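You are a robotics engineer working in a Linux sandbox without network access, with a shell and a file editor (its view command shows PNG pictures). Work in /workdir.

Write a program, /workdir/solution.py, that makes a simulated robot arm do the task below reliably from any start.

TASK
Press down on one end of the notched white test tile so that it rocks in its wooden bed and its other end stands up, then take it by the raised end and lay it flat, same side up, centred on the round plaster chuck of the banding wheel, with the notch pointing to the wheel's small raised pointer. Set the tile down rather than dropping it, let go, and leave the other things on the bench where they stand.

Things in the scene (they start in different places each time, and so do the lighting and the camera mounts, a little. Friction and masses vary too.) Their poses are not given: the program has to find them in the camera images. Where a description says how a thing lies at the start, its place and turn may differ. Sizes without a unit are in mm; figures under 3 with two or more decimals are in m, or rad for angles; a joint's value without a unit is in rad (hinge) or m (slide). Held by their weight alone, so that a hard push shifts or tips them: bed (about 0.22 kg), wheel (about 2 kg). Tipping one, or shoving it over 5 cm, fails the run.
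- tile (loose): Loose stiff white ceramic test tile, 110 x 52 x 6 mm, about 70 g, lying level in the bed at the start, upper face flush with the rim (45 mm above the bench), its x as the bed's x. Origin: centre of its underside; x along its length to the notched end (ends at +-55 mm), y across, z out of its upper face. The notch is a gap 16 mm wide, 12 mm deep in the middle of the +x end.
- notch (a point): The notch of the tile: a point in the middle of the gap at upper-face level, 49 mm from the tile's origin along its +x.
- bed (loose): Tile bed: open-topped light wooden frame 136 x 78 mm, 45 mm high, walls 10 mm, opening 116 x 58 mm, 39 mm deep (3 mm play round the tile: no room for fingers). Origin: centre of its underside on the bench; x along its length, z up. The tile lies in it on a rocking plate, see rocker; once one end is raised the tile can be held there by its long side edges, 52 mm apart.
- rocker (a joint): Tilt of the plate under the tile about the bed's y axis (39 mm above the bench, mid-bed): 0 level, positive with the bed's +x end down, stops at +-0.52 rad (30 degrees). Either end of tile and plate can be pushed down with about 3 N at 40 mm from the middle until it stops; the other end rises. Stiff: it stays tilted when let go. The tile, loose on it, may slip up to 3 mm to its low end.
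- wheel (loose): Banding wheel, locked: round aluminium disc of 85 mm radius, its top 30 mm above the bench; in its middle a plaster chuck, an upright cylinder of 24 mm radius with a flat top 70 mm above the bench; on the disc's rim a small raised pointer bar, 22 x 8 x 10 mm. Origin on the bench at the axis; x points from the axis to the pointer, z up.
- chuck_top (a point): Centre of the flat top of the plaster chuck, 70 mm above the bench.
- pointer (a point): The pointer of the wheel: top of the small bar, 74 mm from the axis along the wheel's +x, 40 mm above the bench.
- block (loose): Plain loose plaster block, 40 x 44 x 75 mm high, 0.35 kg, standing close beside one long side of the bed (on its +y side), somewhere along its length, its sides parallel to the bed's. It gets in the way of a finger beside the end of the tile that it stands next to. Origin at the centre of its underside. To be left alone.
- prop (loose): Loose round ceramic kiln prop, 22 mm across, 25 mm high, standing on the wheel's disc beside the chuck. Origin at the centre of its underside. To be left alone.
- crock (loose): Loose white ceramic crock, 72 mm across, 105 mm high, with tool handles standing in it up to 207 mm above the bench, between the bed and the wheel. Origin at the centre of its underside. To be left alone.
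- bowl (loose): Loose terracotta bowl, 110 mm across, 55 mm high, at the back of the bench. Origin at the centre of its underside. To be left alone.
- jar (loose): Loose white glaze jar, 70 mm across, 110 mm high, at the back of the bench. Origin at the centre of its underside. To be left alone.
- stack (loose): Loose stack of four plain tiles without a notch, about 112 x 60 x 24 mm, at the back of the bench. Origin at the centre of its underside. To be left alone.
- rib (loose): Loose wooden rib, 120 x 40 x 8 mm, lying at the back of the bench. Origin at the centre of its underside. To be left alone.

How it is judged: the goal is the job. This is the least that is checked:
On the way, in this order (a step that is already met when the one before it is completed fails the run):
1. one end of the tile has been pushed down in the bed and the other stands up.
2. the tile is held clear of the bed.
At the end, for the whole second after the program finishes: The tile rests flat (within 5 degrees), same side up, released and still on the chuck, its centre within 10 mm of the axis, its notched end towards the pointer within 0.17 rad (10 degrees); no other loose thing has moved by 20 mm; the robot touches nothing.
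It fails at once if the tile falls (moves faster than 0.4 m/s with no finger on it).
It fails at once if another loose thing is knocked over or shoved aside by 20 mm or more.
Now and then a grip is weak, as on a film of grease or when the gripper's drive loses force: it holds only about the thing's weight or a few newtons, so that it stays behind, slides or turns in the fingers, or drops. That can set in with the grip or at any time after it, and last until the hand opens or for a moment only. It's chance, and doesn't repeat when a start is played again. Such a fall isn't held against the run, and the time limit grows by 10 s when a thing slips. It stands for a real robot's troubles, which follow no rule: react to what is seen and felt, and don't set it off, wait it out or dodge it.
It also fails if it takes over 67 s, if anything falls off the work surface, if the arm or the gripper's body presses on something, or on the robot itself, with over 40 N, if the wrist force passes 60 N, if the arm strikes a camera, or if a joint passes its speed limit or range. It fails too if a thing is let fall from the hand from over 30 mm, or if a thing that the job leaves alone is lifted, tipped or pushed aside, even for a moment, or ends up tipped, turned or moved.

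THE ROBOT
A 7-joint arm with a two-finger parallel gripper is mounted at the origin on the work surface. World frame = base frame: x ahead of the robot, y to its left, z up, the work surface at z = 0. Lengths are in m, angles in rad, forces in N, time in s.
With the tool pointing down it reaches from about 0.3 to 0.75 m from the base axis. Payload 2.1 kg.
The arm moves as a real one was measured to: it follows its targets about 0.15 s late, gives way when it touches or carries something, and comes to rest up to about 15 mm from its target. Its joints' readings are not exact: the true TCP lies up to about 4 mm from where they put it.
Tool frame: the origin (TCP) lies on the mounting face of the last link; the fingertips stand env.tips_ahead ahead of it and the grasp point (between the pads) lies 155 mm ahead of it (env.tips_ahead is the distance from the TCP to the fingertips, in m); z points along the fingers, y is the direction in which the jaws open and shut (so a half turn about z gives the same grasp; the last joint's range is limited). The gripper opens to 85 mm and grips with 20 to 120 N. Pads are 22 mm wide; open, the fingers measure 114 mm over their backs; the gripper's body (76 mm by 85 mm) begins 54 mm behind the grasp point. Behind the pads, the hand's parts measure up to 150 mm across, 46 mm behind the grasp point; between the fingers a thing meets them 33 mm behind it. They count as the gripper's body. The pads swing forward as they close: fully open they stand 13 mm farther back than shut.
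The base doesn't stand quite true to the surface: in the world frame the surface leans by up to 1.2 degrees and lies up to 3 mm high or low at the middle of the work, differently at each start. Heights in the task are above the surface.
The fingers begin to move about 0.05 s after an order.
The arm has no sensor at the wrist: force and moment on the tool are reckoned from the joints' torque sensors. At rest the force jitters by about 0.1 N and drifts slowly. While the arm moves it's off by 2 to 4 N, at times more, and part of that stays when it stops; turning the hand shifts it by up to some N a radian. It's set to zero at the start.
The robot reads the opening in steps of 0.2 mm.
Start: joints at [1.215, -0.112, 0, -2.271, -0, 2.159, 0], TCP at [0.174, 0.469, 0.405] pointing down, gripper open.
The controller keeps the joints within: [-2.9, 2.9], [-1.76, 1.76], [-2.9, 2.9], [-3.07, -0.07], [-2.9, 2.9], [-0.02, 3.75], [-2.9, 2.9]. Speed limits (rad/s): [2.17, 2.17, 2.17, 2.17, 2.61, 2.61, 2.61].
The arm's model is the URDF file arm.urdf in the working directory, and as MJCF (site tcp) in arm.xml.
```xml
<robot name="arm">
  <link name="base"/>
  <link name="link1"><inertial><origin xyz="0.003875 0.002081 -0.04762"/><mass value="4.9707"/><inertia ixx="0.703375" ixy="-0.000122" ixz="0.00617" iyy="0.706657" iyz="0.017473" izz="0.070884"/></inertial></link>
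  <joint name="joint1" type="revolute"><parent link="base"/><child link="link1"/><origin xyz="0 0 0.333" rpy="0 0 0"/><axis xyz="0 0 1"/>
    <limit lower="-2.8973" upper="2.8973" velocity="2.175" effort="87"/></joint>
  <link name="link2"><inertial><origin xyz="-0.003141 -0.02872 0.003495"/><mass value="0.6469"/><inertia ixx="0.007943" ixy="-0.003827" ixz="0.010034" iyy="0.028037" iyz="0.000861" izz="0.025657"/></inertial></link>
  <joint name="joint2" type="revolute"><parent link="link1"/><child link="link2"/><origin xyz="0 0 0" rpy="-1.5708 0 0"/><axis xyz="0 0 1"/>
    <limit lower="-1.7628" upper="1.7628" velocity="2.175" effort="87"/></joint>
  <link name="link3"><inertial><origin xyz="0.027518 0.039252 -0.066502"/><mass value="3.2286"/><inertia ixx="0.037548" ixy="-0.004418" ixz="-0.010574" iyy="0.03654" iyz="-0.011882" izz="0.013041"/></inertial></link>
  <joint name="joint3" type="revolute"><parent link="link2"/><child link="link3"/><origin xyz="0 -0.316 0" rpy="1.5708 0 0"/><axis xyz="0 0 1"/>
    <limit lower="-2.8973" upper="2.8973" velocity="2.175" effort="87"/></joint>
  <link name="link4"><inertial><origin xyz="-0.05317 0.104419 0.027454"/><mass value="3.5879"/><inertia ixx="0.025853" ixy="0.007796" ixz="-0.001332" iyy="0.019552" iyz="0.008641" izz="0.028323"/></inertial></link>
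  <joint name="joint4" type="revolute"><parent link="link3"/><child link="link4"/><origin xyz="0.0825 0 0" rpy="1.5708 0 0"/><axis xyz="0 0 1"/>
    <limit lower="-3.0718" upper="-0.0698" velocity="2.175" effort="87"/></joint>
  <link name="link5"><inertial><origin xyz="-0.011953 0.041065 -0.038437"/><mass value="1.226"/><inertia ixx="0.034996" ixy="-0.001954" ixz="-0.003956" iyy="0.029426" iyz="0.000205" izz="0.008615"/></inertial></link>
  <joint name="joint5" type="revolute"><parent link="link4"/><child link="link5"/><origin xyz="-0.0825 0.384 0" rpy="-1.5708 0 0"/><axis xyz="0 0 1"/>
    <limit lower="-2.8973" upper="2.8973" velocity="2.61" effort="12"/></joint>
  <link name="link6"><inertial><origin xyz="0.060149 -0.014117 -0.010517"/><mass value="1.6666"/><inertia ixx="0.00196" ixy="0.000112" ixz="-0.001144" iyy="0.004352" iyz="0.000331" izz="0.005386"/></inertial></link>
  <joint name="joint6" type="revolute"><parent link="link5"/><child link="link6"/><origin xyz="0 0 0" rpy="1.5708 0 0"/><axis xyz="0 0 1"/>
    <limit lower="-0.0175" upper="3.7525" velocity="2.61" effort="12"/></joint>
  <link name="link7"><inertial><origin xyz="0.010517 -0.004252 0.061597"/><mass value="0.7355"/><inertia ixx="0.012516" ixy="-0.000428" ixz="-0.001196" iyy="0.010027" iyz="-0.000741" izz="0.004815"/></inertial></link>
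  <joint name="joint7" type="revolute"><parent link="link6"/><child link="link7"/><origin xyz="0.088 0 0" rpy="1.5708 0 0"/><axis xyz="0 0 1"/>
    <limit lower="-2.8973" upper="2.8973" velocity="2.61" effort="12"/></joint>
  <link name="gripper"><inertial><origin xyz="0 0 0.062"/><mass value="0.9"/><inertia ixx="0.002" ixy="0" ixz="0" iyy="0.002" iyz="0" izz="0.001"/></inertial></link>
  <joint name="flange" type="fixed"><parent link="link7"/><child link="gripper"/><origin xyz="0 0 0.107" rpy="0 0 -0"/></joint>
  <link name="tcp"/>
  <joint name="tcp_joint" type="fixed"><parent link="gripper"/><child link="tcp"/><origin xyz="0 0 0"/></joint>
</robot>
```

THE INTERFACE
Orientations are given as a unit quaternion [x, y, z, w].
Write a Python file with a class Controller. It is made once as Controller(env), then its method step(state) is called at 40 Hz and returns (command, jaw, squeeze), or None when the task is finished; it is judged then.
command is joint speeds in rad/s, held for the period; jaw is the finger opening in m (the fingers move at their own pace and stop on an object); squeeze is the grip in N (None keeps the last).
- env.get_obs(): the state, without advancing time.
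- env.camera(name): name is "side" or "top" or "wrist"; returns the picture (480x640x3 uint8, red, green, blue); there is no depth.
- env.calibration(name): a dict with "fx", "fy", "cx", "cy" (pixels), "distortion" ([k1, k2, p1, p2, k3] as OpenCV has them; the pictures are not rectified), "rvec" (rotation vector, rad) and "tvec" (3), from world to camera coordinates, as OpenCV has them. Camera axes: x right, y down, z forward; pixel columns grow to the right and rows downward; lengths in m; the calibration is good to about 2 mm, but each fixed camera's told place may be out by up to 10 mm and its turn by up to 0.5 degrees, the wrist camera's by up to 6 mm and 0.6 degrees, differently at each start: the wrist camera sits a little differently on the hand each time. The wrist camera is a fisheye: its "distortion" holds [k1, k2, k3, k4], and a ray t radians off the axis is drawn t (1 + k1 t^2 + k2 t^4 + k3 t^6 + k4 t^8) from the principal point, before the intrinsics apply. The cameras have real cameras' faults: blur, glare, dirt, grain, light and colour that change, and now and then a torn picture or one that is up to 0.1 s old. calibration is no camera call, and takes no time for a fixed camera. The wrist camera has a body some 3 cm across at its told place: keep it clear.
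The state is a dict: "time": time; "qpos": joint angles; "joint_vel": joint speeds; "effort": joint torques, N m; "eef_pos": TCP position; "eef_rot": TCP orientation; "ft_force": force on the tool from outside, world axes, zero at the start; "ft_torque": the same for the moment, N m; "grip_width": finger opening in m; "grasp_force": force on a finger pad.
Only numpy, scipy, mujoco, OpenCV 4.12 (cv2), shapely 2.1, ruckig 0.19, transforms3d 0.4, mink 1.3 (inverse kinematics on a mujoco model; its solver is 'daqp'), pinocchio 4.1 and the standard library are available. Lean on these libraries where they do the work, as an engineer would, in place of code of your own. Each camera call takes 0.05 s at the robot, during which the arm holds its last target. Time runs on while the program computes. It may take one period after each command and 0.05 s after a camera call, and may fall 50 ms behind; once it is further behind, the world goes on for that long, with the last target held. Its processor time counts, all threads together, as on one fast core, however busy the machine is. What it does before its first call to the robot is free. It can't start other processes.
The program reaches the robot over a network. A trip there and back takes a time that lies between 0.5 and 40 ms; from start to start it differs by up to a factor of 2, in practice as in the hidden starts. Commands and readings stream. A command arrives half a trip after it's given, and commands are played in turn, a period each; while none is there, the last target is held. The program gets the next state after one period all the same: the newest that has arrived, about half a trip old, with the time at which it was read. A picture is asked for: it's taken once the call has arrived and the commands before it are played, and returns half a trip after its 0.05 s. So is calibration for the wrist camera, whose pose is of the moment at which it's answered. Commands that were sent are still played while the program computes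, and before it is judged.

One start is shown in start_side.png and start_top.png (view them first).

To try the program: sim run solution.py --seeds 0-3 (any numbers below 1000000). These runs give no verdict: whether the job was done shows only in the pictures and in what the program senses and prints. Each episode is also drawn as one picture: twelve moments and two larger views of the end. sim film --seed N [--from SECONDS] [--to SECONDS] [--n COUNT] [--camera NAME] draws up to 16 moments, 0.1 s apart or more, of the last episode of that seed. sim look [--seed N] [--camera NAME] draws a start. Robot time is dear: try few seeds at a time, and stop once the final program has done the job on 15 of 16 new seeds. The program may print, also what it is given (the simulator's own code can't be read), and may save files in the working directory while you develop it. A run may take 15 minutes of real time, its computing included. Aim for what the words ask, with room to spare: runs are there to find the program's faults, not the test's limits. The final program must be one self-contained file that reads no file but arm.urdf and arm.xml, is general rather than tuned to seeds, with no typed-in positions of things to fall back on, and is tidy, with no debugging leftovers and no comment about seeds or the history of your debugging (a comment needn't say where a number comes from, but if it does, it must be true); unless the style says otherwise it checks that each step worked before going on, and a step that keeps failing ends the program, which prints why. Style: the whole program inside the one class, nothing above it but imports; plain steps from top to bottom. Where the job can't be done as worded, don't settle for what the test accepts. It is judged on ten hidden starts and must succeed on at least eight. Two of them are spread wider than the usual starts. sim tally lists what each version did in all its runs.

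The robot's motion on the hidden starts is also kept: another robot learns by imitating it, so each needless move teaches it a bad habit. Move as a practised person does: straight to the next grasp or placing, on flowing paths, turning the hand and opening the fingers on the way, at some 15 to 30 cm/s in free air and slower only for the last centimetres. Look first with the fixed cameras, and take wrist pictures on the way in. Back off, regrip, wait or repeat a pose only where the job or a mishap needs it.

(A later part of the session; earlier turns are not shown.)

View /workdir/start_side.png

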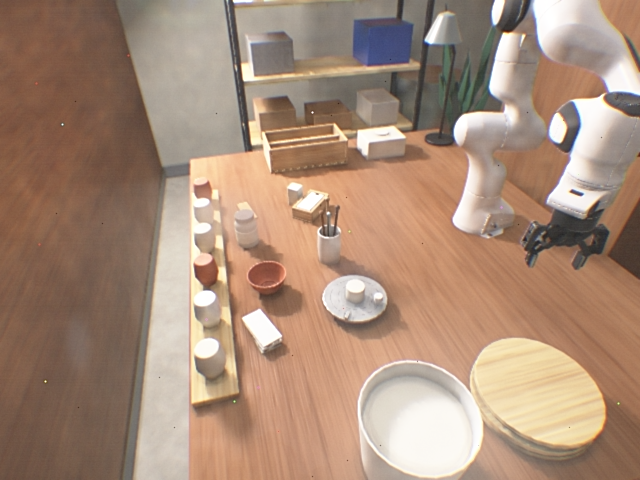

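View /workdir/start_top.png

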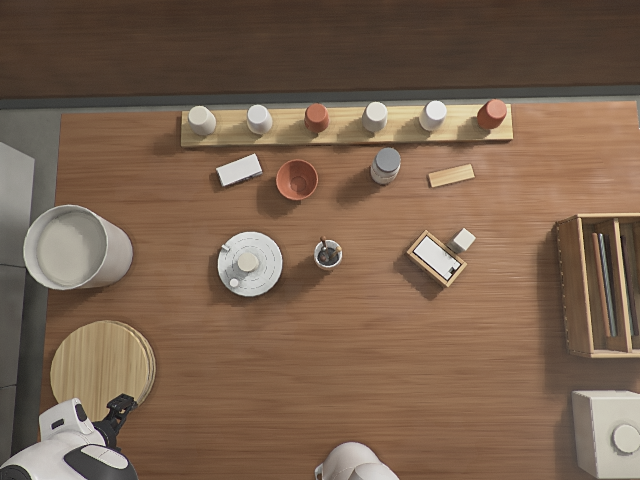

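```bash
cd /workdir; cp solution.py dev/v1.py; python - <<'E'
s=open('solution.py').read()
def between(a,b,new):
    global s
    i=s.index(a);j=s.index(b,i);s=s[:i]+new+s[j:]
def rep(a,b):
    global s
    assert a in s,a
    s=s.replace(a,b)

rep('''    class GiveUp(Exception):
        """A step kept failing."""
''','''    class Mishap(Exception):
        """A step did not work; the tile has to be looked for and taken again."""

    class GiveUp(Exception):
        """A step keeps failing."""
''')
rep('''    BLOCK = np.array([0.040, 0.044, 0.075])
''','''    BED, BLOCK = np.array([0.136, 0.078, 0.045]), np.array([0.040, 0.044, 0.075])
''')
rep('''    GREEN = np.array([0, 1, 0], np.float32)
''','''    PALE = np.array([-0.5, 0.5, 1], np.float32)         # and the tile from the metal disc as well
    RED, GREEN = np.eye(3, dtype=np.float32)[:2]
''')
rep('np.array([1, 0, 0], np.float32))','self.RED)')
rep('''        self.held = None                    # the tile's pose in the hand frame while it is carried
''','''        self.held = None                    # the tile's pose in the hand frame while it is carried
        self.face_down = False
''')
rep("        self.script = self.job()","        self.home = self.hand()\n        self.script = self.job()")

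between("    def job(self):","    # ------------------------------------------------------------------ first look",'''    def job(self):
        self.calibrate_wrist_camera()
        self.survey()
        for _ in range(5):
            try:
                if self.lies_low_in_bed():
                    yield from self.rock_tile()
                else:
                    self.grip = self.choose_grip()
                yield from self.take_tile()
                if self.face_down:
                    raise self.Mishap("the tile has to be turned over")
                yield from self.lay_on_chuck()
                yield from self.let_go()
                self.check_tile_on_chuck()
                return
            except self.Mishap as what:
                print(f"{self.state['time']:.1f} s: {what}")
            yield from self.put_tile_down()
            yield from self.find_tile()
        raise self.GiveUp("five tries did not get the tile onto the chuck")

    def rock_tile(self):
        """Press down the end that the block stands by, with shut fingers, until the rocker stops."""
        press, self.grip = self.choose_rocking()
        self.jaw = 0.0
        heights = []
        yield from self.move(lambda: self.bed @ press, drop=0.17, slow=0.038, creep=0.05, touch=9.0,
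                             looks=[-0.21, -0.15, -0.10], look=lambda view: self.sight_bed(view, heights))
        if self.hand()[2, 3] - self.bed[2, 3] > self.RIM_Z - 0.006:
            raise self.Mishap("the tile's end did not go down")
        self.tile = self.rocked_tile(np.sign(self.grip[0, 3]))

    def take_tile(self):
        """Straddle the tile's long edges and close on them."""
        bite = self.TILE[2] / 2 - self.grip[2, 3]
        feel = self.frame(z=-0.006 * (bite < 0.004))        # a tile lying flat: feel for what it lies on
        near = self.ref[2] < self.tile[2, 3] + 0.03
        touched = yield from self.move(lambda: feel @ self.tile @ self.grip, rise=0.075 * near, drop=0.055,
                                       slow=0.008 - 2 * feel[2, 3], creep=0.04, touch=5.0, opening=self.OPENING,
                                       looks=[-0.06, -0.03], look=self.sight_lying_tile)
        if touched:                         # make room for the fingertips, which swing forward as they close
            clear = self.frame(z=0.0035) @ self.hand()
            yield from self.move(lambda: clear)
        for _ in range(2):
            self.jaw = 0.0
            yield from self.wait(0.6, until=lambda: self.state["grasp_force"] > 0.8 * self.SQUEEZE)
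            if abs(self.state["grip_width"] - self.TILE[1]) > 0.005:
                break
            if self.state["grasp_force"] > 0.5 * self.SQUEEZE:
                x, _, z, yaw, pitch, _ = self.vector(np.linalg.inv(self.hand()) @ self.tile)
                self.held = self.frame(x, 0, z, np.pi * round(yaw / np.pi), pitch)      # the pads square it up
                self.taken_at = self.hand()
                return
            self.jaw = self.OPENING
            yield from self.wait(0.3)
        raise self.Mishap("the fingers have no firm hold of the tile")

    def lay_on_chuck(self):
        """Carry the tile to the wheel, watching it on the way, and lower it until the chuck bears it."""
        heights = []

        def look(view):
            if self.sight_held_tile(view):
                raise self.Mishap("the tile has turned in the fingers")
            if np.linalg.norm(view.hand[:2, 3] - self.wheel[:2, 3]) < 0.16:
                self.sight_wheel(view, view.hand @ self.held, heights)

        for _ in range(3):
            to_go = np.linalg.norm(self.ref[:2] - self.wheel[:2, 3])
            try:
                touched = yield from self.move(
                    lambda: self.frame(z=-0.012) @ self.lay_pose(self.held), rise=max(0.165 - self.ref[2], 0), drop=0.14,
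                    slow=0.022, creep=0.03, touch=3.5, look=look,
                    looks=[0.03, *np.arange(0.10, to_go - 0.02, 0.14), -0.20, -0.135, -0.08])
                break
            except self.Mishap:
                if not (yield from self.can_carry_on()):
                    raise
        else:
            raise self.Mishap("the tile keeps turning in the fingers")
        if not touched:
            raise self.Mishap("the tile did not meet the chuck")

    def let_go(self):
        self.jaw, self.squeeze = self.OPENING, self.SQUEEZE
        if self.held is not None:
            self.tile, self.held = self.hand() @ self.held, None
        yield from self.wait(0.5, until=lambda: self.state["grip_width"] > self.TILE[1] + 0.006)
        clear = self.frame(z=0.07) @ self.frame(*self.ref)
        yield from self.move(lambda: clear)
        yield from self.wait(self.DELAY)

    def check_tile_on_chuck(self):
        view = self.wrist_view()
        self.sight_wheel(view, self.tile, [])
        wanted = self.wheel @ self.frame(z=self.CHUCK_Z)
        laid = self.frame(*self.tile[:2, 3], wanted[2, 3], self.vector(self.tile)[3])
        poses = [laid @ self.frame(*shift) for shift in self.grid(0.004, 0.002)]
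        pale, edges = self.channel(view.image, self.PALE), self.tile_edges(view, laid)
        tile, support = max((self.fit(view, image, edges, self.search(view, image, edges, poses), [0.003, 0.003, 0, 0.03, 0, 0])
                             for image in (pale, -pale)), key=lambda result: result[1])
        print('final', self.vector(np.linalg.inv(wanted) @ tile, free=True), support)
        if support < 0.6:
            tile = self.spot_tile(view, laid[:2, 3], 0.15)
        if tile is None:
            print("The tile was set down on the chuck, but the last picture is too poor to confirm it.")
            return
        x, y, z, yaw, _, _ = self.vector(np.linalg.inv(wanted) @ tile, free=True)
        if np.hypot(x, y) > 0.008 or abs(yaw) > 0.14 or z < -0.015:
            raise self.Mishap("the tile does not lie true on the chuck")

    # ------------------------------------------------------------------ after a mishap

    def can_carry_on(self):
        """Whether a tile that has turned in the fingers can still be laid level as it is now held."""
        yield from self.wait(0.15)
        if abs(self.state["grip_width"] - self.TILE[1]) > 0.005:
            return False
        self.sight_held_tile(self.wrist_view())
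        lay = self.lay_pose(self.held)
        return (not self.half_out_of_bed() and lay[2, 2] > np.cos(0.7) and abs(self.held[0, 3]) < 0.048
                and self.room_cost(lay, self.OPENING) < 3)

    def put_tile_down(self):
        """Get a badly held tile out of the hand: back where it came from, or else flat on the bench."""
        self.tile_left = None
        if self.held is not None:
            yield from self.wait(0.45, until=lambda: self.state["grip_width"] < 0.003)
            try:
                if self.state["grip_width"] < 0.003:
                    pass
                elif self.half_out_of_bed() and not self.face_down:
                    yield from self.move(lambda: self.taken_at, slow=0.03, creep=0.06, touch=5.0)
                else:
                    yield from self.lay_on_bench()
            except self.Mishap as what:
                print(f"{self.state['time']:.1f} s: {what}")
        yield from self.let_go()

    def lay_on_bench(self):
        """Stand a hanging tile's free end on the bench and swing the hand down about it, right side up."""
        ends = self.apply(self.held, np.outer((-1, 1), (self.TILE[0] / 2, 0, 0))) - [0, 0, 0.005]
        free = max(ends, key=np.linalg.norm)
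        length = np.linalg.norm(free)
        side = np.sign(free[0] * self.held[2, 2] - free[2] * self.held[0, 2])     # where the free end will point
        droop = np.arctan2(-free[2], side * free[0])
        if self.face_down and droop > 0.6:
            side, droop = -side, np.pi - droop
        lean = np.clip(droop - 1.0, 0.2, 0.8)

        def swing(spot):
            return [spot @ self.frame(side * length * (0.5 - np.cos(angle)), 0, length * np.sin(angle) - 0.004,
                                      pitch=-side * np.interp(angle, (0.2, 0.9), (0.15, lean)))
                    for angle in np.linspace(np.pi / 2, 0, 60)]

        def cost(spot):
            arc = swing(spot)
            cloud = np.concatenate([self.apply(pose, points) for pose in arc[::29]])
            room = min(self.crock_distance(cloud).min(), self.solid_distance(spot[:3, 3]) - 0.07)
            return np.linalg.norm(spot[:2, 3] - self.ref[:2]) + 20 * max(0.04 - room, 0)

        points = self.hand_points(self.TILE[1])[::3]
        spot = min((self.frame(x, y, self.bed[2, 3], np.clip(self.ref[3], *np.arctan2(y, x) + np.array([-2.3, 2.3])))
                    for x in np.arange(0.33, 0.54, 0.04) for y in np.arange(-0.32, 0.33, 0.04) if np.hypot(x, y) > 0.36), key=cost)
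        arc = swing(spot)
        yield from self.move(lambda: arc[0], rise=max(0.21 - self.ref[2], 0.01), drop=0.10, slow=0.012, creep=0.04, touch=4.0)
        self.squeeze = 20.0                 # lets the tile turn between the pads
        path = np.array([self.vector(pose, self.ref[3], free=True) for pose in arc])
        path += np.outer(np.linspace(1, 0, len(path)), self.ref - path[0])
        yield from self.follow(path, slow=0.025, creep=0.03, touch=8.0, cruise=0.12)
        flat = self.frame(side * 0.01, yaw=np.pi * (side * free @ self.held[:3, 0] < 0))
        self.held = np.linalg.inv(self.hand()) @ spot @ flat
        self.face_down = bool(self.face_down) != bool(flat[1, 1] * self.held_left < 0)

    def find_tile(self):
        """Look for the tile where it was last known to be, then wider, then with the top camera."""
        spot = self.tile[:2, 3]
        for height in (0.15, 0.27, None):
            if height is None:
                yield from self.move(lambda: self.home, rise=0.02, drop=0.02)
                tile = self.spot_tile(self.top_view(), spot, 0.35)
                if tile is None:
                    break
                spot, height = tile[:2, 3], 0.27
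            yaw = np.clip(self.ref[3], *np.arctan2(spot[1], spot[0]) + np.array([-2.3, 2.3]))
            over = self.frame(*spot, height, yaw) @ self.frame(0.04)
            if self.room_cost(over, 0.085) > 1 and height < 0.2:
                continue
            self.jaw = 0.085
            yield from self.move(lambda: over, rise=max(0.15 - self.ref[2], 0.01), drop=0.01)
            yield from self.wait(0.25)
            view = self.wrist_view()
            tile = self.spot_tile(view, spot, height)
            if tile is not None:
                # A falling tile tumbles about the line between the pads, so that line tells which side is up.
                self.face_down ^= bool(tile[:3, 1] @ self.tile[:3, 1] < 0)
                self.tile = tile
                print('found', self.vector(tile), self.face_down)
                return
        raise self.GiveUp("the tile is nowhere to be seen")

    # ------------------------------------------------------------------ where the hand has to be

    def rocked_tile(self, end):
        """The tile with that end (+1 or -1) up, slipped a little towards the other."""
        return self.bed @ self.frame(z=self.PIVOT_Z, pitch=-end * self.ROCK) @ self.frame(-end * 0.002, yaw=self.turned_in_bed())

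    def turned_in_bed(self):
        return np.pi * (self.tile[:3, 0] @ self.bed[:3, 0] < 0)

    def lies_low_in_bed(self):
        x, y, z, yaw, pitch, _ = self.vector(np.linalg.inv(self.bed) @ self.tile)
        return np.hypot(x, y) < 0.012 and z < self.RIM_Z and abs(np.sin(yaw)) < 0.1 and abs(pitch) < 0.38

    def half_out_of_bed(self):
        corners = self.apply(self.hand() @ self.held, self.box_corners(self.TILE))
        return (self.box_distance(corners, self.bed, self.BED).min() < 0.005
                and np.linalg.norm(self.hand()[:2, 3] - self.taken_at[:2, 3]) < 0.02)

    def grip_on_tile(self, along, lean, bite, flip):
        """The hand in the tile's frame, its fingertips `bite` past the middle of the tile's thickness."""
        return self.frame(along, 0, self.TILE[2] / 2, pitch=lean) @ self.frame(z=-bite, yaw=flip)

    def lay_pose(self, held):
        return self.wheel @ self.frame(z=self.CHUCK_Z) @ np.linalg.inv(held)

    def choose_rocking(self):
        """The press (in the bed's frame) and the grip that leave most room for least turning."""
        block_x = (np.linalg.inv(self.bed) @ self.block)[0, 3]
        plans = []
        for end, flip in itertools.product([end for end in (1, -1) if end * block_x < 0.004], (0, np.pi)):
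            tile, way = self.rocked_tile(end), end * np.cos(self.turned_in_bed())
            grip_cost, grip = min(((self.grip_cost(tile, grip) + 2 * abs(lean - 0.26), grip)
                                   for lean in (0.52, 0.39, 0.26, 0.13)
                                   for grip in [self.grip_on_tile(way * self.GRIP_AT, way * lean, 0.0095, flip)]),
                                  key=lambda option: option[0])
            grip_yaw = self.vector(tile @ grip)[3]
            for lean, roll, twist in itertools.product((0, 0.26), (0, -0.17, 0.17), (0, -0.8, 0.8, -1.57, 1.57)):
                press = (self.frame(-end * self.PRESS_AT, 0, self.PRESS_TO, 0, end * lean, roll)
                         @ self.frame(yaw=flip + twist + self.turned_in_bed()))
                yaw = self.vector(self.bed @ press)[3]
                cost = (grip_cost + self.room_cost(self.bed @ press, 0.0) + abs(yaw - self.ref[3]) + 2.5 * abs(yaw - grip_yaw)
                        + lean + 3 * abs(roll))
                plans.append((cost, press, grip))
        return min(plans, key=lambda plan: plan[0])[1:]

    def choose_grip(self):
        """A grip on a tile that lies anyhow, with the fingers clear of what it lies on."""
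        holds = [(0, 0, 0.002), (0.02, 0, 0.002), *itertools.product([self.GRIP_AT], (0, 0.26, 0.52), (0.0095, 0.005, 0.002))]
        holds.append((self.GRIP_AT, 0.8, -0.005))
        fingers = self.hand_points(self.OPENING)
        options = []
        for (along, lean, bite), end, flip in itertools.product(holds, (1, -1), (0, np.pi)):
            grip = self.grip_on_tile(end * along, end * lean, bite, flip)
            points = self.apply(self.tile @ grip, fingers)
            room = min(self.solid_distance(points).min(), points[:, 2].min() - min(self.tile[2, 3], self.bed[2, 3]))
            cost = (1500 * max(0.003 - room, 0) - 200 * max(bite, 0.002) + 20 * along + 4 * (1 - (self.tile @ grip)[2, 2])
                    + 0.5 * abs(self.vector(self.tile @ grip)[3] - self.ref[3]))
            if self.face_down:
                cost += self.room_cost(self.tile @ grip, self.OPENING) + 8 * (lean < 0.8)
                cost += 8 * (points[-27:, 2].min() < self.tile[2, 3] + 0.05)
            else:
                cost += self.grip_cost(self.tile, grip) + 20 * (lean > 0.6)
            options.append((cost, grip))
        return min(options, key=lambda option: option[0])[1]

    def grip_cost(self, tile, grip):
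        take, lay = tile @ grip, self.lay_pose(np.linalg.inv(grip))
        tile_hidden = grip[0, 3] * grip[0, 0] < 0           # behind the fingers, seen from the wrist camera
        return (self.room_cost(take, self.OPENING) + self.room_cost(lay, self.OPENING)
                + abs(self.vector(lay)[3] - self.vector(take)[3]) + tile_hidden)

    def room_cost(self, pose, opening):
        """Penalty, in radians of turning, for a hand pose near the crock, the block or the arm's limits."""
        x, y, _, yaw, _, _ = self.vector(pose)
        bearing = np.arctan2(y, x)
        points = self.apply(pose, self.part_points(self.hand_parts(opening)))
        wrist = self.apply(pose, np.array([0, 0, 0.277])) - [0.088 * np.cos(bearing), 0.088 * np.sin(bearing), 0.333]
        return (12 * max(abs(yaw - bearing) - 2.55, 0) + 150 * max(np.linalg.norm(wrist) - 0.66, 0)
                + 16 * max(1 - self.crock_distance(points).min() / 0.035, 0) ** 2
                + 16 * max(1 - self.box_distance(points, self.block, self.BLOCK).min() / 0.010, 0) ** 2)

''')
rep("    PRESS_AT, GRIP_AT = 0.037, 0.042        # from the tile's middle\n","    PRESS_AT, GRIP_AT = 0.037, 0.042        # from the tile's middle\n    PRESS_TO = 0.022                        # hand height, some 9 mm below where the rocker stops it\n")
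rep("                self.first_view = top\n","                self.tile = self.bed @ self.frame(z=self.PIVOT_Z)\n")

between("    def find_bed(self, top):","    def find_block",'''    def find_bed(self, top):
        """Match the pattern of rim, dark gap and tile at every turn."""
        matches = self.match_boxes(top, top.light, self.frame(0.55, 0, self.RIM_Z), (0.30, 0.52),
                                   [(0.5, 0.068, 0.039), (-1.0, 0.058, 0.029), (1.2, 0.055, 0.026)])
        score, x, y, yaw = matches[0]
        self.bed, _ = self.fit(top, self.channel(top.image, self.GREEN), self.bed_edges(),
                               self.frame(x, y, 0, yaw), [0.002, 0.002, 0, 0.05, 0, 0], reaches=(1.5, 1.5))
        return score > 0.4

''')
rep("""options.append((scores.max() - 5 * notch.mean(), bed, poses[scores.argmax()], scores.max(), notch.mean()))
        self.dbg = [o[3:] for o in options]
        _, self.bed, self.block, *_ =""","""options.append((scores.max() - 5 * notch.mean(), bed, poses[scores.argmax()]))
        _, self.bed, self.block =""")
rep("self.pointer_votes = np.zeros(360)","self.pointer_votes, self.pointer_views = np.zeros((2, 360))")
rep("    def find_rings(",'''    def match_boxes(self, view, image, centre, half, boxes):
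        """Best (score, x, y, yaw) of each place where a pattern of (shade, half length, half width) boxes shows."""
        plan, places = self.plan_view(view, image, centre, half, 0.002)
        plan = self.band_pass(plan)
        x, y = np.meshgrid(*[np.arange(-40, 41) * 0.002] * 2)
        yaws, scores = np.radians(np.arange(0, 180, 5)), []
        for yaw in yaws:
            u, v = abs(np.cos(yaw) * x + np.sin(yaw) * y), abs(np.cos(yaw) * y - np.sin(yaw) * x)
            pattern = sum(shade * np.clip(0.5 - np.maximum(u - a, v - b) / 0.002, 0, 1) for shade, a, b in boxes)
            scores.append(cv2.matchTemplate(plan, self.band_pass(pattern.astype(np.float32)), cv2.TM_CCORR_NORMED))
        best, turn = np.max(scores, axis=0), np.argmax(scores, axis=0)
        peaks = np.argwhere(best == cv2.dilate(best, np.ones((15, 15))))
        return sorted(((best[i, j], *places[i + 40, j + 40, :2], yaws[turn[i, j]]) for i, j in peaks), reverse=True)

    def find_rings(''')

between("    def sight_bed(","    # ------------------------------------------------------------------ fitting",'''    def sight_bed(self, view, heights):
        """An old picture taken on the way down errs mainly in height, so that is the median of all."""
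        image, edges = self.channel(view.image, self.GREEN), self.bed_edges()
        poses = [self.frame(*shift) @ self.bed for shift in self.grid(0.014 if heights else 0.028, 0.002)]
        bed, support = self.fit(view, image, edges, self.search(view, image, edges, poses), [0.01, 0.01, 0.01, 0.05, 0, 0])
        print('bed', self.vector(bed), support)
        if support > 0.5:
            heights.append(bed[2, 3])
            bed[2, 3] = np.median(heights)
            self.block = bed @ np.linalg.inv(self.bed) @ self.block
            self.bed = bed
        elif not heights and view.hand[2, 3] < 0.16:
            raise self.Mishap("the wrist camera does not show the tile level in its bed")

    def sight_lying_tile(self, view):
        """Correct the tile's place and turn on the way to gripping it, and check that it slopes as expected."""
        image, edges = self.channel(view.image, self.PALE), self.tile_edges(view, self.tile)
        poses = [self.tile @ self.frame(*shift, pitch=pitch) for shift in self.grid(0.006, 0.002)
                 for pitch in (0, -0.26, 0.26, -0.52, 0.52)]
        tile, support = self.fit(view, image, edges, self.search(view, image, edges, poses), [0.003, 0.003, 0.003, 0.03, 0.05, 0])
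        change = self.vector(np.linalg.inv(self.tile) @ tile, free=True)
        print('lying', change, support)
        if support > 0.7 and abs(change[4]) > 0.2:
            raise self.Mishap("the tile does not slope as expected")
        if support > 0.55 and abs(change[4]) < 0.2:
            x, y, z, yaw, _, _ = self.vector(tile)
            _, _, height, _, pitch, roll = self.vector(self.tile)
            self.tile = self.frame(x, y, np.clip(z, height - 0.001, height + 0.001), yaw, pitch, roll)

    def sight_held_tile(self, view):
        """Update the tile's pose in the hand; True if it has turned or slid there."""
        image = self.channel(view.image, self.PALE)
        pads = self.frame(z=0.009)
        turns, slides = np.array(list(itertools.product(np.arange(-1.8, 1.81, 0.06), np.arange(-0.012, 0.0121, 0.003)))).T
        poses = np.array([view.hand @ pads @ self.frame(pitch=turn) @ np.linalg.inv(pads) @ self.held @ self.frame(slide)
                          for turn, slide in zip(turns, slides)])
        face_seen = np.sign(np.linalg.inv(view.pose @ poses)[:, 2, 3])
        scores = face_seen * self.edge_scores(view, image, self.face_edges(self.TILE[2] / 2), poses)
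        unmoved = (abs(turns) < 0.1) & (abs(slides) < 0.007)
        moved = scores.max() > 1.15 * scores[unmoved].max() + 0.5
        start = poses[np.where(unmoved | moved, scores, -np.inf).argmax()]
        tile, support = self.fit(view, image, self.tile_edges(view, start), start, [0.004, 0.001, 0.002, 0.01, 0.05, 0])
        seen = np.linalg.inv(view.hand) @ tile
        change = self.vector(np.linalg.inv(self.held) @ seen, free=True)
        moved = support > 0.55 and (abs(change[4]) > 0.12 or moved)
        print('held', change, support, scores.max(), scores[unmoved].max(), moved)
        from_above = abs(np.linalg.inv(view.pose @ tile)[0, 3]) < 0.06      # then its ends show true
        if moved or (support > 0.8 and from_above):
            self.held = self.held @ self.frame(change[0], 0, change[2], 0, np.arctan2(*(self.held.T @ seen)[[0, 2], 2]))
        return moved

    def sight_wheel(self, view, tile, heights):
        view = SimpleNamespace(**vars(view) | {"hidden": view.hidden.copy()})
        self.hide(view, self.apply(tile, self.box_corners(self.TILE)))
        image, edges = self.channel(view.image, self.WHITE), self.disc_edges()
        poses = [self.frame(*shift) @ self.wheel for shift in self.grid(0.014 if heights else 0.028, 0.002)]
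        wheel, support = self.fit(view, image, edges, self.search(view, image, edges, poses), [0.01, 0.01, 0.01, 0, 0, 0],
                                  reaches=(8, 5, 3))
        print('wheel', self.vector(wheel), support)
        if support > 0.6:
            heights.append(wheel[2, 3])
            self.wheel = wheel
            self.sight_pointer(view)
            self.wheel[2, 3] = np.median(heights)

    def sight_pointer(self, view):
        """Vote for the bearing at which the disc's rim shows two radial edges 8 mm apart."""
        radius, bearing = np.meshgrid(np.linspace(0.068, 0.082, 8), np.radians(np.arange(360)))
        points = self.wheel[:3, 3] + np.stack([radius * np.cos(bearing), radius * np.sin(bearing),
                                               np.full_like(radius, self.DISC_Z + 0.007)], -1)
        pixels = self.project(view, points)
        shade = self.sample(self.channel(view.image, self.GREEN, blur=0.5), pixels)
        seen = self.visible(view, pixels).all(1)
        if not seen.any():
            return
        edge = abs(np.median(np.roll(shade, -1, 0) - np.roll(shade, 1, 0), axis=1)) * seen
        wide = maximum_filter1d(edge, 3, mode="wrap")
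        votes = gaussian_filter1d(np.sqrt(np.roll(wide, 3) * np.roll(wide, -3)), 1.5, mode="wrap")
        weight = gaussian_filter1d(1.0 - maximum_filter1d(~seen, 17, mode="wrap"), 2, mode="wrap")
        self.pointer_votes += weight * votes / (np.percentile(edge[seen], 85) + 2)
        self.pointer_views += weight
        yaw = np.radians((self.pointer_votes / self.pointer_views ** 0.75).argmax())
        v = weight * votes / (np.percentile(edge[seen], 85) + 2); print('  ptr', v.argmax(), v.max().round(1), np.roll(v, -v.argmax())[12:-12].max().round(1), '->', np.degrees(yaw).round())
        self.wheel = self.frame(*self.wheel[:3, 3], yaw)

    def spot_tile(self, view, near, reach):
        """The pose of a tile lying anyhow within reach of a point, its upper face taken for its top; or None."""
        image = self.channel(view.image, self.PALE)
        notch = self.polyline([(x, y, self.TILE[2]) for x, y in ((0.055, -0.008), (0.043, -0.008), (0.043, 0.008), (0.055, 0.008))], 0.001)
        best, best_score = None, 0.6
        for height, slope in ((0.006, 0), (0.045, 0), (0.076, 0), (0.025, 0.4), (0.045, 0.52), (0.05, 0.8)):
            height += self.bed[2, 3]
            matches = self.match_boxes(view, image, self.frame(*near, height), (reach + 0.08,) * 2,
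                                       [(1.0, 0.055 * np.cos(slope), 0.026)])
            for (_, x, y, yaw), pitch in itertools.product(matches[:3], {-slope, slope}):
                tile = self.frame(x, y, height, yaw, pitch) @ self.frame(z=-self.TILE[2])
                for reaches in ((10, 6), (4, 2)):
                    tile, support = self.fit(view, image, self.box_edges(view, tile, self.TILE), tile,
                                             [0.01, 0.01, 0.015, 0.1, 0.2, 0.15], reaches)
                for pose in (tile, tile @ self.frame(yaw=np.pi)):
                    notched = self.fit(view, image, notch, pose, [0.001, 0.0005, 0, 0, 0, 0], (3, 2))[1]
                    score = support * (0.5 + 0.5 * notched)
                    if score > best_score:
                        best, best_score = pose, score
        if best is not None and best[2, 2] > np.cos(0.12):
            level = self.frame(*self.vector(best)[:4])
            best = self.fit(view, image, self.tile_edges(view, level), level, [0.003, 0.003, 0.005, 0.03, 0, 0])[0]
        return best

''')
between("    def bed_edges(","    def disc_edges",'''    def face_edges(self, height):
        """The outline of the tile's face, leaving out the middle of its ends."""
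        edges = self.polyline([(*corner, height) for corner in self.AROUND * self.TILE[:2] / 2])
        return edges[abs(edges[:, 0, 1]) > 0.010]

    def bed_edges(self):
        """The level tile's outline and the rim's inner edge."""
        rim = self.polyline([(*corner, self.RIM_Z) for corner in self.AROUND[::-1] * (0.058, 0.029)], 0.008)
        return np.concatenate([self.face_edges(self.RIM_Z), rim])

''')
rep("    WHITE = ","    AROUND = np.array([(1, -1), (1, 1), (-1, 1), (-1, -1), (1, -1)])\n    WHITE = ")
rep('''    def channel(image, mix):
        return cv2.GaussianBlur(image.astype(np.float32) @ mix, (0, 0), 0.8)''','''    def channel(image, mix, blur=0.8):
        return cv2.GaussianBlur(image.astype(np.float32) @ mix, (0, 0), blur)''')
rep("for part in self.hand_parts(self.state[\"grip_width\"])[:-2]:","for part in self.hand_parts(self.state[\"grip_width\"])[:-3]:")
rep("""        return view

    def hide""","""        view.hidden[440:] = 1               # the palm
        return view

    def hide""")
rep("cv2.polylines(view.hidden, [hull], True, 1, 9)","cv2.polylines(view.hidden, [hull], True, 1, 7)")
rep("the wrist and the camera come last","body, wrist and camera come last")
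rep("((tip + 0.042, 0.020, y - 0.002, y + 0.014), (flange - 0.072, 0.020, 0.004, 0.022))","((tip + 0.042, 0.018, y, y + 0.014), (flange - 0.072, 0.020, 0.006, 0.022))")
rep("(flange - 0.080, 0.012, 0.045, 0.075))]","(flange - 0.080, 0.012, 0.045, 0.064 + 0.26 * y))]")
between("    def hand_points(","    @staticmethod\n    def box_corners",'''    def hand_points(self, opening):
        """Points all over the hand, and over the tile if it is held."""
        tile = [] if self.held is None else [self.apply(self.held, self.box_corners(self.TILE))]
        return self.part_points(np.array([*self.hand_parts(opening), *tile]))

    @staticmethod
    def part_points(parts):
        thirds = np.array([(1, 0), (0.5, 0.5), (0, 1)])
        return (np.kron(thirds, np.kron(thirds, thirds)) @ parts).reshape(-1, 3)

''')
rep('''        return self.post_distance(points, self.crock, 0.048, 0.207)
''','''        """The handles leave the crock in a bunch and fan out to about its own width."""
        radius = np.interp(points[..., 2], (0.11, 0.13, 0.18), (0.037, 0.030, 0.038))
        return self.post_distance(points, self.crock, radius, 0.207)

    def solid_distance(self, points):
        base = self.wheel[2, 3]
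        return np.minimum.reduce([self.box_distance(points, self.bed, self.BED),
                                  self.box_distance(points, self.block, self.BLOCK),
                                  self.post_distance(points, self.wheel[:2, 3], self.DISC_R, base + self.DISC_Z),
                                  self.post_distance(points, self.wheel[:2, 3], self.CHUCK_R, base + self.CHUCK_Z)])
''')
between("    def move(","    def time_path",'''    def move(self, goal, rise=0.0, drop=0.0, opening=None, **options):
        """One flowing move: up by rise, across, and down by drop onto the hand pose goal().

        The jaws go to `opening` once risen. If a picture moves the goal far, the rest is planned anew.
        """
        while True:
            path = self.choose_path(self.ref, self.vector(goal()), rise, drop, self.jaw if opening is None else opening)
            touched = yield from self.follow(path, goal=goal, opening=opening, open_at=self.ref[2] + 0.6 * rise - 0.001, **options)
            if touched is not None:
                return touched
            rise = 0.0

    def follow(self, path, goal=None, slow=0.0, creep=0.05, touch=None, cruise=CRUISE, opening=None, open_at=0.0,
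               looks=(), look=None):
        """Run along a path of hand vectors, bending it to where goal() has gone since it was planned.

        The last `slow` metres go at `creep` and end early on a push of `touch` newtons. The wrist view goes
        to look() at the path lengths in looks (negative: from the end). Returns whether the hand touched,
        or None if it had to stop because the goal moved far. A mishap is raised once the hand has stopped.
        """
        planned = path[-1]
        times, lengths, path = self.time_path(path, slow, creep, cruise)
        looks = sorted(at % lengths[-1] for at in looks if abs(at) < lengths[-1] - slow)
        wanted, easing, shift = np.zeros((3, 6))
        clock, pace, forces, stopping, mishap = 0.0, 1.0, [], False, None
        free_force, free_trim, touched = self.state["ft_force"][2], self.trim, False
        while pace > 0 and (clock < times[-1] or abs((wanted - shift) * self.LEVER).max() > 0.0005):
            elapsed = self.PERIOD
            try:
                if self.held is not None and self.state["grip_width"] < self.TILE[1] - 0.008 and look:
                    self.tile = self.hand() @ self.held if not stopping else self.tile
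                    raise self.Mishap("the tile has slipped out of the fingers")
                if self.picture_next:
                    self.picture_next, before = False, self.state["time"]
                    view = self.wrist_view()
                    elapsed += min(self.state["time"] - before, 0.1)
                    look(view)
                    moved = self.vector(goal(), planned[3], free=True) - planned
                    stopping = abs(moved * self.LEVER).max() > 0.05
                    wanted = wanted if stopping else moved
                forces.append(self.state["ft_force"][2])
                if lengths[-1] - np.interp(clock - self.DELAY, times, lengths) > slow or not touch:
                    free_force, free_trim = np.median(forces[-10:]), self.trim
                    if forces[-1] - free_force > 10 and look:
                        raise self.Mishap("the hand has bumped into something")
                elif np.mean(forces[-2:]) - free_force > touch:
                    touched = True
                    break
            except self.Mishap as what:
                stopping, mishap, self.picture_next = True, mishap or what, False

            pace -= stopping * elapsed / 0.2
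            clock += max(pace, 0) * elapsed
            easing += (wanted - easing) * (1 - np.exp(-elapsed / 0.10))
            shift += (easing - shift) * (1 - np.exp(-elapsed / 0.10))
            self.ref = np.array([np.interp(clock, times, column) for column in path.T]) + shift
            if looks and np.interp(clock, times, lengths) >= looks[0] and not stopping:
                self.picture_next = True
                looks = [at for at in looks if at > looks[0] + 0.025]
            if opening is not None and self.ref[2] > open_at:
                self.jaw = opening
            yield

        self.picture_next, self.trim = False, free_trim
        if touched:
            self.ref = self.vector(self.hand(), self.ref[3], free=True)
            self.history, self.rate = [], np.zeros(7)
        if mishap:
            raise mishap
        return None if stopping else touched

    def wait(self, seconds, until=lambda: False):
        for _ in range(round(seconds / self.PERIOD)):
            if until():
                return
            yield

    def choose_path(self, start, goal, rise, drop, opening):
        """The shortest of a family of splines, over or round the crock, that keeps clear of things."""
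        up = np.eye(6)[2]
        if rise == drop == 0:
            return np.linspace(start, goal, 100)
        way = (goal - start)[:2]
        aside = np.array([-way[1], way[0], 0, 0, 0, 0]) / (np.linalg.norm(way) + 1e-9)
        far = np.linalg.norm(way) > 0.12
        options = []
        for lift, swerve, early, late in itertools.product(np.arange(0, 0.17, 0.032), np.arange(-4, 5) * 0.04 if far else [0],
                                                           *[(0, 1) if far else [1]] * 2):
            out, back = start + rise * up, goal + drop * up
            middle = [out + (back - out) * share + lift * up + swerve * aside for share in (0.3, 0.7) if far]
            options.append([start] + [start + 0.25 * rise * up, out + early * lift * up] * bool(rise) + middle
                           + [back + late * lift * up, goal + 0.45 * drop * up] * bool(drop) + [goal])
        options = np.unique(options, axis=0)
        count = options.shape[1]
        basis = BSpline(np.r_[0, 0, np.linspace(0, 1, count - 1), 1, 1], np.eye(count), 2)(np.linspace(0, 1, 321))
        probes = basis[::8] @ options
        lengths = np.linalg.norm(np.diff(probes[..., :3], axis=1), axis=2).sum(1)
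        points = self.hand_points(opening)[::2]
        cloud = points @ Rotation.from_euler("ZYX", probes[0, :, 3:]).as_matrix().transpose(0, 2, 1)
        best, best_cost = None, np.inf
        for i in np.argsort(lengths):
            if lengths[i] > best_cost:
                break
            places = probes[i, :, :3]
            from_ends = np.minimum(*[np.linalg.norm(places - end[:3], axis=1) for end in (start, goal)])
            radius = np.hypot(places[:, 0], places[:, 1])
            overreach = np.maximum(min(radius[0], radius[-1], 0.33) - radius, radius - max(radius[0], radius[-1], 0.62))
            room = self.crock_distance(cloud + places[:, None]).min(1)
            cost = lengths[i] + 20 * max(overreach.max(), 0) + 0.5 * (np.maximum(1 - room / 0.05, 0) ** 3).sum()
            if cost < best_cost:
                room = self.solid_distance(cloud + places[:, None]).min(1)[from_ends > 0.06]
                cost += 0.5 * (np.maximum(1 - room / 0.015, 0) ** 2).sum()
            if cost < best_cost:
                best, best_cost = options[i], cost
        return basis @ best

''')
rep("def time_path(self, path, slow, creep):","def time_path(self, path, slow, creep, cruise):")
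rep("""        speed = np.minimum(self.CRUISE, np.sqrt(self.ACCEL / (bend + 1e-6)))
""","""        twist = np.r_[0, abs(np.diff(path[:, 3] - np.arctan2(path[:, 1], path[:, 0]))) / spans]     # of the last joint
        speed = np.minimum(cruise, np.minimum(np.sqrt(self.ACCEL / (bend + 1e-6)), 1.5 / (twist + 1e-6)))
        if self.held is not None:
            speed = np.minimum(speed, 0.07 + 2.5 * lengths)
""")
# tidy the lay-down bookkeeping
between("        flat = self.frame(side * 0.01","    def find_tile",'''        heading = np.pi * (side * free @ self.held[:3, 0] < 0)
        self.face_down ^= bool(np.cos(heading) * self.held[1, 1] < 0)
        self.tile, self.held = spot @ self.frame(yaw=heading), None

''')
between("        self.tile_left = None","    def lay_on_bench",'''        if self.held is not None:
            yield from self.wait(0.3, until=lambda: self.state["grip_width"] < 0.003)
            if self.state["grip_width"] < 0.003:
                self.held = None
            elif self.half_out_of_bed() and not self.face_down:
                yield from self.move(lambda: self.taken_at, slow=0.03, creep=0.06, touch=5.0)
            else:
                yield from self.lay_on_bench()
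        if self.ref[2] < 0.12:
            yield from self.let_go()

''')
open('solution.py','w').write(s)
E
sed -i "s/,'first_view'//; s/,getattr(s,'plan',None))/)/" dev/wrap.txt
python - <<'E'
s=open('/workdir/dev/bench.py').read()
s=s.replace("sight_rocked_tile=sight_held_tile=sight_wheel=sight_bed","sight_lying_tile=sight_held_tile=sight_wheel=check_tile_on_chuck=sight_bed")
s=s.replace("s.w+=np.clip(s.jaw-s.w,-7.5e-4,7.5e-4)","s.w+=np.clip(max(s.jaw,.051*(s.nclose>1))-s.w,-7.5e-4,7.5e-4)").replace("s.jaw=jaw;","s.nclose+=jaw==0 and s.jaw>0;s.jaw=jaw;").replace("s.live=False","s.nclose=0")
s=s.replace("ft_force=np.zeros(3)","ft_force=np.array([0,0,s.f()])").replace("grasp_force=45)","grasp_force=45*(s.nclose>1 and s.w<.052))\n    def f(s):\n        c=getattr(s,'c',None)\n        if c is None or c.held is None or np.hypot(*(c.ref[:2]-c.wheel[:2,3]))>.06: return 0\n        return 5.*((c.hand()@c.held)[2,3]<.07)")
s=s.replace("c=C(e);","c=C(e);e.c=c;").replace(" cost %.1f'%(abs(np.diff(ref[:,3])).sum(),c.plan.cost)","'%(abs(np.diff(ref[:,3])).sum())")
s=s.replace("        r=c.step(e.get_obs())","        t0=time.process_time();r=c.step(e.get_obs());cpu=time.process_time()-t0").replace("cpu=0","cpu=cpu").replace("import numpy as np,","import time,numpy as np,").replace("'zmax %.2f'%P[len(P)//2:,2].max())","'zmax %.2f'%P[len(P)//2:,2].max(),np.sort([l['cpu'] for l in L])[-3:].round(2))")
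open('/workdir/dev/bench.py','w').write(s)
E
for i in 0 1 2 3; do OMP_NUM_THREADS=1 OPENBLAS_NUM_THREADS=1 python dev/bench.py "range($i,72,4)" > /tmp/b$i & done; wait; cat /tmp/b? | sort -n
```

```text
0 T11.7 err max 6.8 low 3.9 crock 47 block 15 q7 1.60 q3 0.04 q4 -2.28 -1.84 vmax 0.30 turn 2.9 zmax 0.19 [0.01 0.02 0.36]
1 T12.9 err max 5.7 low 3.9 crock 33 block 13 q7 1.78 q3 0.04 q4 -2.74 -1.92 vmax 0.45 turn 4.5 zmax 0.19 [0.01 0.01 0.37]
2 T11.1 err max 7.1 low 4.5 crock 44 block 12 q7 0.66 q3 0.04 q4 -2.68 -1.93 vmax 0.46 turn 0.9 zmax 0.19 [0.01 0.02 0.38]
3 T13.6 err max 13.3 low 7.1 crock 37 block 10 q7 2.75 q3 0.33 q4 -2.78 -1.55 vmax 0.86 turn 3.4 zmax 0.28 [0.01 0.04 0.38]
4 T10.9 err max 7.9 low 3.9 crock 46 block 15 q7 1.05 q3 0.04 q4 -2.47 -2.11 vmax 0.32 turn 1.3 zmax 0.19 [0.01 0.02 0.35]
5 T12.8 err max 10.7 low 6.3 crock 27 block 14 q7 2.50 q3 0.08 q4 -2.77 -1.60 vmax 0.69 turn 2.2 zmax 0.19 [0.01 0.01 0.35]
6 T11.6 err max 6.1 low 4.0 crock 15 block 16 q7 2.18 q3 0.04 q4 -2.45 -1.52 vmax 0.43 turn 1.4 zmax 0.28 [0.01 0.08 0.37]
7 T13.5 err max 8.9 low 6.6 crock 37 block 7 q7 1.99 q3 0.08 q4 -2.69 -1.56 vmax 0.57 turn 2.8 zmax 0.28 [0.01 0.03 0.39]
8 T11.7 err max 6.3 low 4.3 crock 58 block 15 q7 1.76 q3 0.05 q4 -2.43 -1.50 vmax 0.46 turn 3.2 zmax 0.19 [0.01 0.01 0.31]
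9 T12.7 err max 6.0 low 5.1 crock 42 block 15 q7 2.47 q3 0.07 q4 -2.45 -1.44 vmax 0.33 turn 1.4 zmax 0.31 [0.01 0.04 0.35]
10 T12.8 err max 5.9 low 4.1 crock 22 block 16 q7 1.28 q3 0.04 q4 -2.36 -1.42 vmax 0.51 turn 3.2 zmax 0.19 [0.01 0.08 0.37]
11 T11.6 err max 9.9 low 5.7 crock 53 block 12 q7 1.98 q3 0.09 q4 -2.64 -1.72 vmax 0.54 turn 1.6 zmax 0.19 [0.01 0.01 0.31]
12 T12.5 err max 10.9 low 7.3 crock 48 block 14 q7 1.46 q3 0.07 q4 -2.74 -1.97 vmax 0.43 turn 0.5 zmax 0.19 [0.01 0.02 0.34]
13 T12.3 err max 41.9 low 8.2 crock 37 block 10 q7 2.05 q3 0.10 q4 -2.64 -1.95 vmax 0.86 turn 2.1 zmax 0.24 [0.01 0.03 0.35]
14 T13.0 err max 8.5 low 5.3 crock 43 block 13 q7 1.89 q3 0.04 q4 -2.67 -1.87 vmax 0.31 turn 3.0 zmax 0.24 [0.01 0.04 0.32]
15 T11.0 err max 8.7 low 4.6 crock 56 block 13 q7 2.11 q3 0.04 q4 -2.50 -2.23 vmax 0.72 turn 2.9 zmax 0.19 [0.01 0.01 0.34]
16 T12.9 err max 9.8 low 6.1 crock 93 block 15 q7 2.74 q3 0.21 q4 -2.81 -2.23 vmax 0.84 turn 4.1 zmax 0.19 [0.01 0.01 0.34]
17 T11.8 err max 10.4 low 5.7 crock 42 block 15 q7 1.62 q3 0.09 q4 -2.80 -2.24 vmax 0.64 turn 3.6 zmax 0.19 [0.01 0.03 0.34]
18 T13.2 err max 12.9 low 5.7 crock 28 block 16 q7 2.60 q3 0.06 q4 -2.77 -1.72 vmax 0.84 turn 3.8 zmax 0.19 [0.01 0.03 0.32]
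19 T13.8 err max 7.1 low 5.1 crock 25 block 11 q7 2.37 q3 0.04 q4 -2.61 -2.04 vmax 0.48 turn 7.1 zmax 0.19 [0.01 0.01 0.38]
20 T13.7 err max 6.9 low 5.8 crock 38 block 10 q7 2.23 q3 0.06 q4 -2.76 -2.12 vmax 0.36 turn 4.1 zmax 0.19 [0.01 0.01 0.32]
21 T11.1 err max 13.1 low 8.5 crock 67 block 16 q7 1.68 q3 0.09 q4 -2.80 -1.79 vmax 0.65 turn 0.8 zmax 0.19 [0.01 0.03 0.3 ]
22 T12.6 err max 6.6 low 4.4 crock 34 block 13 q7 1.54 q3 0.07 q4 -2.60 -1.75 vmax 0.37 turn 1.4 zmax 0.28 [0.01 0.03 0.3 ]
23 T11.7 err max 8.4 low 5.1 crock 33 block 9 q7 2.36 q3 0.03 q4 -2.27 -1.25 vmax 0.52 turn 1.1 zmax 0.21 [0.01 0.02 0.36]
24 T12.2 err max 12.6 low 6.7 crock 41 block 13 q7 2.71 q3 0.06 q4 -2.80 -2.27 vmax 0.84 turn 3.9 zmax 0.19 [0.01 0.02 0.32]
25 T14.2 err max 7.2 low 6.3 crock 23 block 7 q7 2.35 q3 0.04 q4 -2.32 -1.56 vmax 0.48 turn 4.9 zmax 0.31 [0.01 0.05 0.32]
26 T12.3 err max 9.7 low 6.0 crock 26 block 2 q7 2.52 q3 0.07 q4 -2.63 -2.09 vmax 0.86 turn 5.9 zmax 0.19 [0.01 0.02 0.29]
27 T11.8 err max 6.5 low 3.8 crock 57 block 13 q7 2.34 q3 0.05 q4 -2.50 -1.50 vmax 0.56 turn 1.6 zmax 0.19 [0.01 0.01 0.3 ]
28 T11.1 err max 7.7 low 6.5 crock 46 block 14 q7 0.35 q3 0.05 q4 -2.62 -2.10 vmax 0.33 turn 1.6 zmax 0.28 [0.01 0.03 0.32]
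29 T12.1 err max 6.5 low 4.6 crock 100 block 15 q7 1.88 q3 0.06 q4 -2.62 -2.27 vmax 0.45 turn 3.5 zmax 0.19 [0.01 0.01 0.31]
30 T13.1 err max 6.2 low 4.1 crock 1 block 11 q7 1.39 q3 0.05 q4 -2.70 -2.03 vmax 0.43 turn 4.0 zmax 0.34 [0.01 0.1  0.32]
31 T11.7 err max 13.2 low 5.7 crock 62 block 12 q7 1.95 q3 0.05 q4 -2.73 -2.27 vmax 0.85 turn 3.2 zmax 0.19 [0.01 0.01 0.3 ]
32 T13.9 err max 9.3 low 3.8 crock 42 block 13 q7 2.59 q3 0.06 q4 -2.64 -1.52 vmax 0.86 turn 4.8 zmax 0.19 [0.01 0.02 0.34]
33 T13.2 err max 7.0 low 4.0 crock 36 block 9 q7 1.55 q3 0.06 q4 -2.67 -1.40 vmax 0.51 turn 4.6 zmax 0.24 [0.01 0.05 0.29]
34 T11.9 err max 5.7 low 5.3 crock 29 block 11 q7 2.69 q3 0.06 q4 -2.44 -2.04 vmax 0.47 turn 1.8 zmax 0.31 [0.02 0.07 0.32]
35 T13.6 err max 9.3 low 3.9 crock 41 block 13 q7 1.63 q3 0.08 q4 -2.78 -1.76 vmax 0.51 turn 1.8 zmax 0.19 [0.01 0.01 0.3 ]
36 T12.6 err max 5.6 low 5.6 crock 39 block 11 q7 2.54 q3 0.05 q4 -2.41 -1.40 vmax 0.67 turn 4.7 zmax 0.19 [0.01 0.01 0.3 ]
37 T13.7 err max 9.3 low 5.6 crock 56 block 13 q7 1.13 q3 0.05 q4 -2.72 -2.07 vmax 0.38 turn 5.2 zmax 0.19 [0.01 0.03 0.33]
38 T12.6 err max 7.4 low 3.9 crock 21 block 9 q7 2.66 q3 0.09 q4 -2.52 -1.73 vmax 0.54 turn 4.4 zmax 0.21 [0.01 0.03 0.3 ]
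39 T13.8 err max 4.9 low 4.2 crock -4 block 17 q7 1.70 q3 0.04 q4 -2.38 -1.55 vmax 0.65 turn 3.0 zmax 0.34 [0.01 0.07 0.33]
40 T12.7 err max 6.2 low 3.9 crock 28 block 13 q7 2.05 q3 0.06 q4 -2.59 -1.86 vmax 0.34 turn 2.6 zmax 0.21 [0.01 0.02 0.28]
41 T11.6 err max 9.6 low 6.0 crock 39 block 7 q7 1.76 q3 0.04 q4 -2.27 -1.16 vmax 0.38 turn 2.1 zmax 0.19 [0.01 0.01 0.31]
42 T11.2 err max 6.6 low 6.6 crock 21 block 13 q7 2.57 q3 0.06 q4 -2.46 -1.88 vmax 0.46 turn 0.5 zmax 0.19 [0.01 0.01 0.33]
43 T12.3 err max 6.2 low 4.0 crock 35 block 13 q7 2.13 q3 0.04 q4 -2.36 -1.65 vmax 0.41 turn 3.2 zmax 0.28 [0.01 0.04 0.29]
44 T11.2 err max 27.1 low 6.9 crock 20 block 13 q7 2.35 q3 0.13 q4 -2.83 -2.27 vmax 0.86 turn 3.8 zmax 0.19 [0.01 0.06 0.28]
45 T11.5 err max 6.0 low 4.3 crock 44 block 8 q7 1.88 q3 0.04 q4 -2.51 -2.09 vmax 0.45 turn 3.7 zmax 0.28 [0.01 0.04 0.32]
46 T11.4 err max 7.6 low 6.1 crock 66 block 14 q7 1.86 q3 0.04 q4 -2.29 -1.62 vmax 0.33 turn 1.4 zmax 0.19 [0.01 0.01 0.32]
47 T11.5 err max 14.7 low 7.7 crock 43 block 14 q7 0.75 q3 0.04 q4 -2.49 -1.34 vmax 0.61 turn 2.1 zmax 0.19 [0.01 0.03 0.3 ]
48 T10.9 err max 7.0 low 6.3 crock 49 block 10 q7 0.96 q3 0.05 q4 -2.67 -1.70 vmax 0.54 turn 1.1 zmax 0.19 [0.01 0.02 0.28]
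49 T12.5 err max 16.2 low 9.1 crock 40 block 14 q7 2.70 q3 0.24 q4 -2.61 -1.25 vmax 0.58 turn 4.5 zmax 0.18 [0.01 0.02 0.3 ]
50 T12.0 err max 6.9 low 3.9 crock 21 block 13 q7 2.63 q3 0.09 q4 -2.31 -1.52 vmax 0.54 turn 4.3 zmax 0.19 [0.01 0.02 0.29]
51 T13.4 err max 10.0 low 3.9 crock 85 block 13 q7 2.31 q3 0.07 q4 -2.77 -2.04 vmax 0.86 turn 3.3 zmax 0.19 [0.01 0.01 0.29]
52 T12.0 err max 7.0 low 4.5 crock 59 block 15 q7 0.57 q3 0.06 q4 -2.78 -2.17 vmax 0.48 turn 1.3 zmax 0.19 [0.01 0.03 0.32]
53 T13.7 err max 6.5 low 4.1 crock 19 block 12 q7 1.70 q3 0.07 q4 -2.68 -1.84 vmax 0.69 turn 3.1 zmax 0.28 [0.02 0.08 0.31]
54 T13.3 err max 9.6 low 5.8 crock 46 block 14 q7 2.65 q3 0.06 q4 -2.76 -1.94 vmax 0.84 turn 3.6 zmax 0.19 [0.01 0.01 0.29]
55 T12.6 err max 11.0 low 9.3 crock 28 block 10 q7 1.57 q3 0.05 q4 -2.43 -1.67 vmax 0.64 turn 1.9 zmax 0.25 [0.01 0.03 0.31]
56 T11.3 err max 8.8 low 6.0 crock 43 block 14 q7 1.40 q3 0.04 q4 -2.42 -1.83 vmax 0.37 turn 0.4 zmax 0.24 [0.01 0.04 0.3 ]
57 T12.5 err max 7.6 low 5.8 crock 37 block 11 q7 2.17 q3 0.10 q4 -2.83 -1.88 vmax 0.71 turn 4.6 zmax 0.19 [0.01 0.05 0.31]
58 T12.2 err max 7.5 low 5.7 crock 40 block 6 q7 2.03 q3 0.07 q4 -2.78 -1.73 vmax 0.54 turn 0.5 zmax 0.19 [0.01 0.03 0.34]
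59 T12.8 err max 10.2 low 5.7 crock 43 block 9 q7 2.69 q3 0.11 q4 -2.80 -1.38 vmax 0.78 turn 3.7 zmax 0.28 [0.01 0.04 0.33]
60 T12.7 err max 7.4 low 4.2 crock 38 block 14 q7 0.43 q3 0.05 q4 -2.66 -1.58 vmax 0.44 turn 1.3 zmax 0.27 [0.01 0.04 0.31]
61 T12.7 err max 7.6 low 7.6 crock 35 block 10 q7 2.50 q3 0.09 q4 -2.76 -1.47 vmax 0.53 turn 1.5 zmax 0.31 [0.01 0.06 0.31]
62 T12.7 err max 8.3 low 8.3 crock 59 block 10 q7 2.20 q3 0.08 q4 -2.78 -1.82 vmax 0.64 turn 3.3 zmax 0.19 [0.01 0.02 0.29]
63 T12.9 err max 9.7 low 4.7 crock 52 block 10 q7 1.62 q3 0.05 q4 -2.72 -2.25 vmax 0.69 turn 2.6 zmax 0.19 [0.01 0.01 0.3 ]
64 T12.4 err max 5.6 low 4.8 crock 47 block 16 q7 1.28 q3 0.03 q4 -2.77 -1.78 vmax 0.47 turn 4.3 zmax 0.19 [0.01 0.02 0.29]
65 T12.4 err max 9.5 low 5.6 crock 27 block 7 q7 1.89 q3 0.07 q4 -2.77 -1.14 vmax 0.60 turn 1.4 zmax 0.19 [0.01 0.01 0.34]
66 T12.2 err max 7.7 low 6.4 crock 36 block 16 q7 1.69 q3 0.09 q4 -2.88 -2.27 vmax 0.58 turn 1.6 zmax 0.19 [0.01 0.04 0.31]
67 T13.1 err max 7.9 low 4.2 crock 49 block 15 q7 2.58 q3 0.08 q4 -2.80 -1.99 vmax 0.44 turn 1.0 zmax 0.19 [0.01 0.02 0.33]
68 T10.9 err max 7.2 low 5.1 crock 41 block 10 q7 2.04 q3 0.10 q4 -2.87 -2.19 vmax 0.40 turn 1.0 zmax 0.19 [0.02 0.02 0.34]
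69 T11.1 err max 6.9 low 6.2 crock 16 block 12 q7 0.91 q3 0.03 q4 -2.53 -1.91 vmax 0.34 turn 2.1 zmax 0.28 [0.01 0.07 0.32]
70 T11.3 err max 8.5 low 6.7 crock 56 block 12 q7 0.59 q3 0.03 q4 -2.30 -1.76 vmax 0.33 turn 1.7 zmax 0.19 [0.01 0.02 0.33]
71 T12.0 err max 8.6 low 7.6 crock 50 block 15 q7 1.73 q3 0.03 q4 -2.85 -1.96 vmax 0.42 turn 3.2 zmax 0.19 [0.01 0.03 0.35]
```

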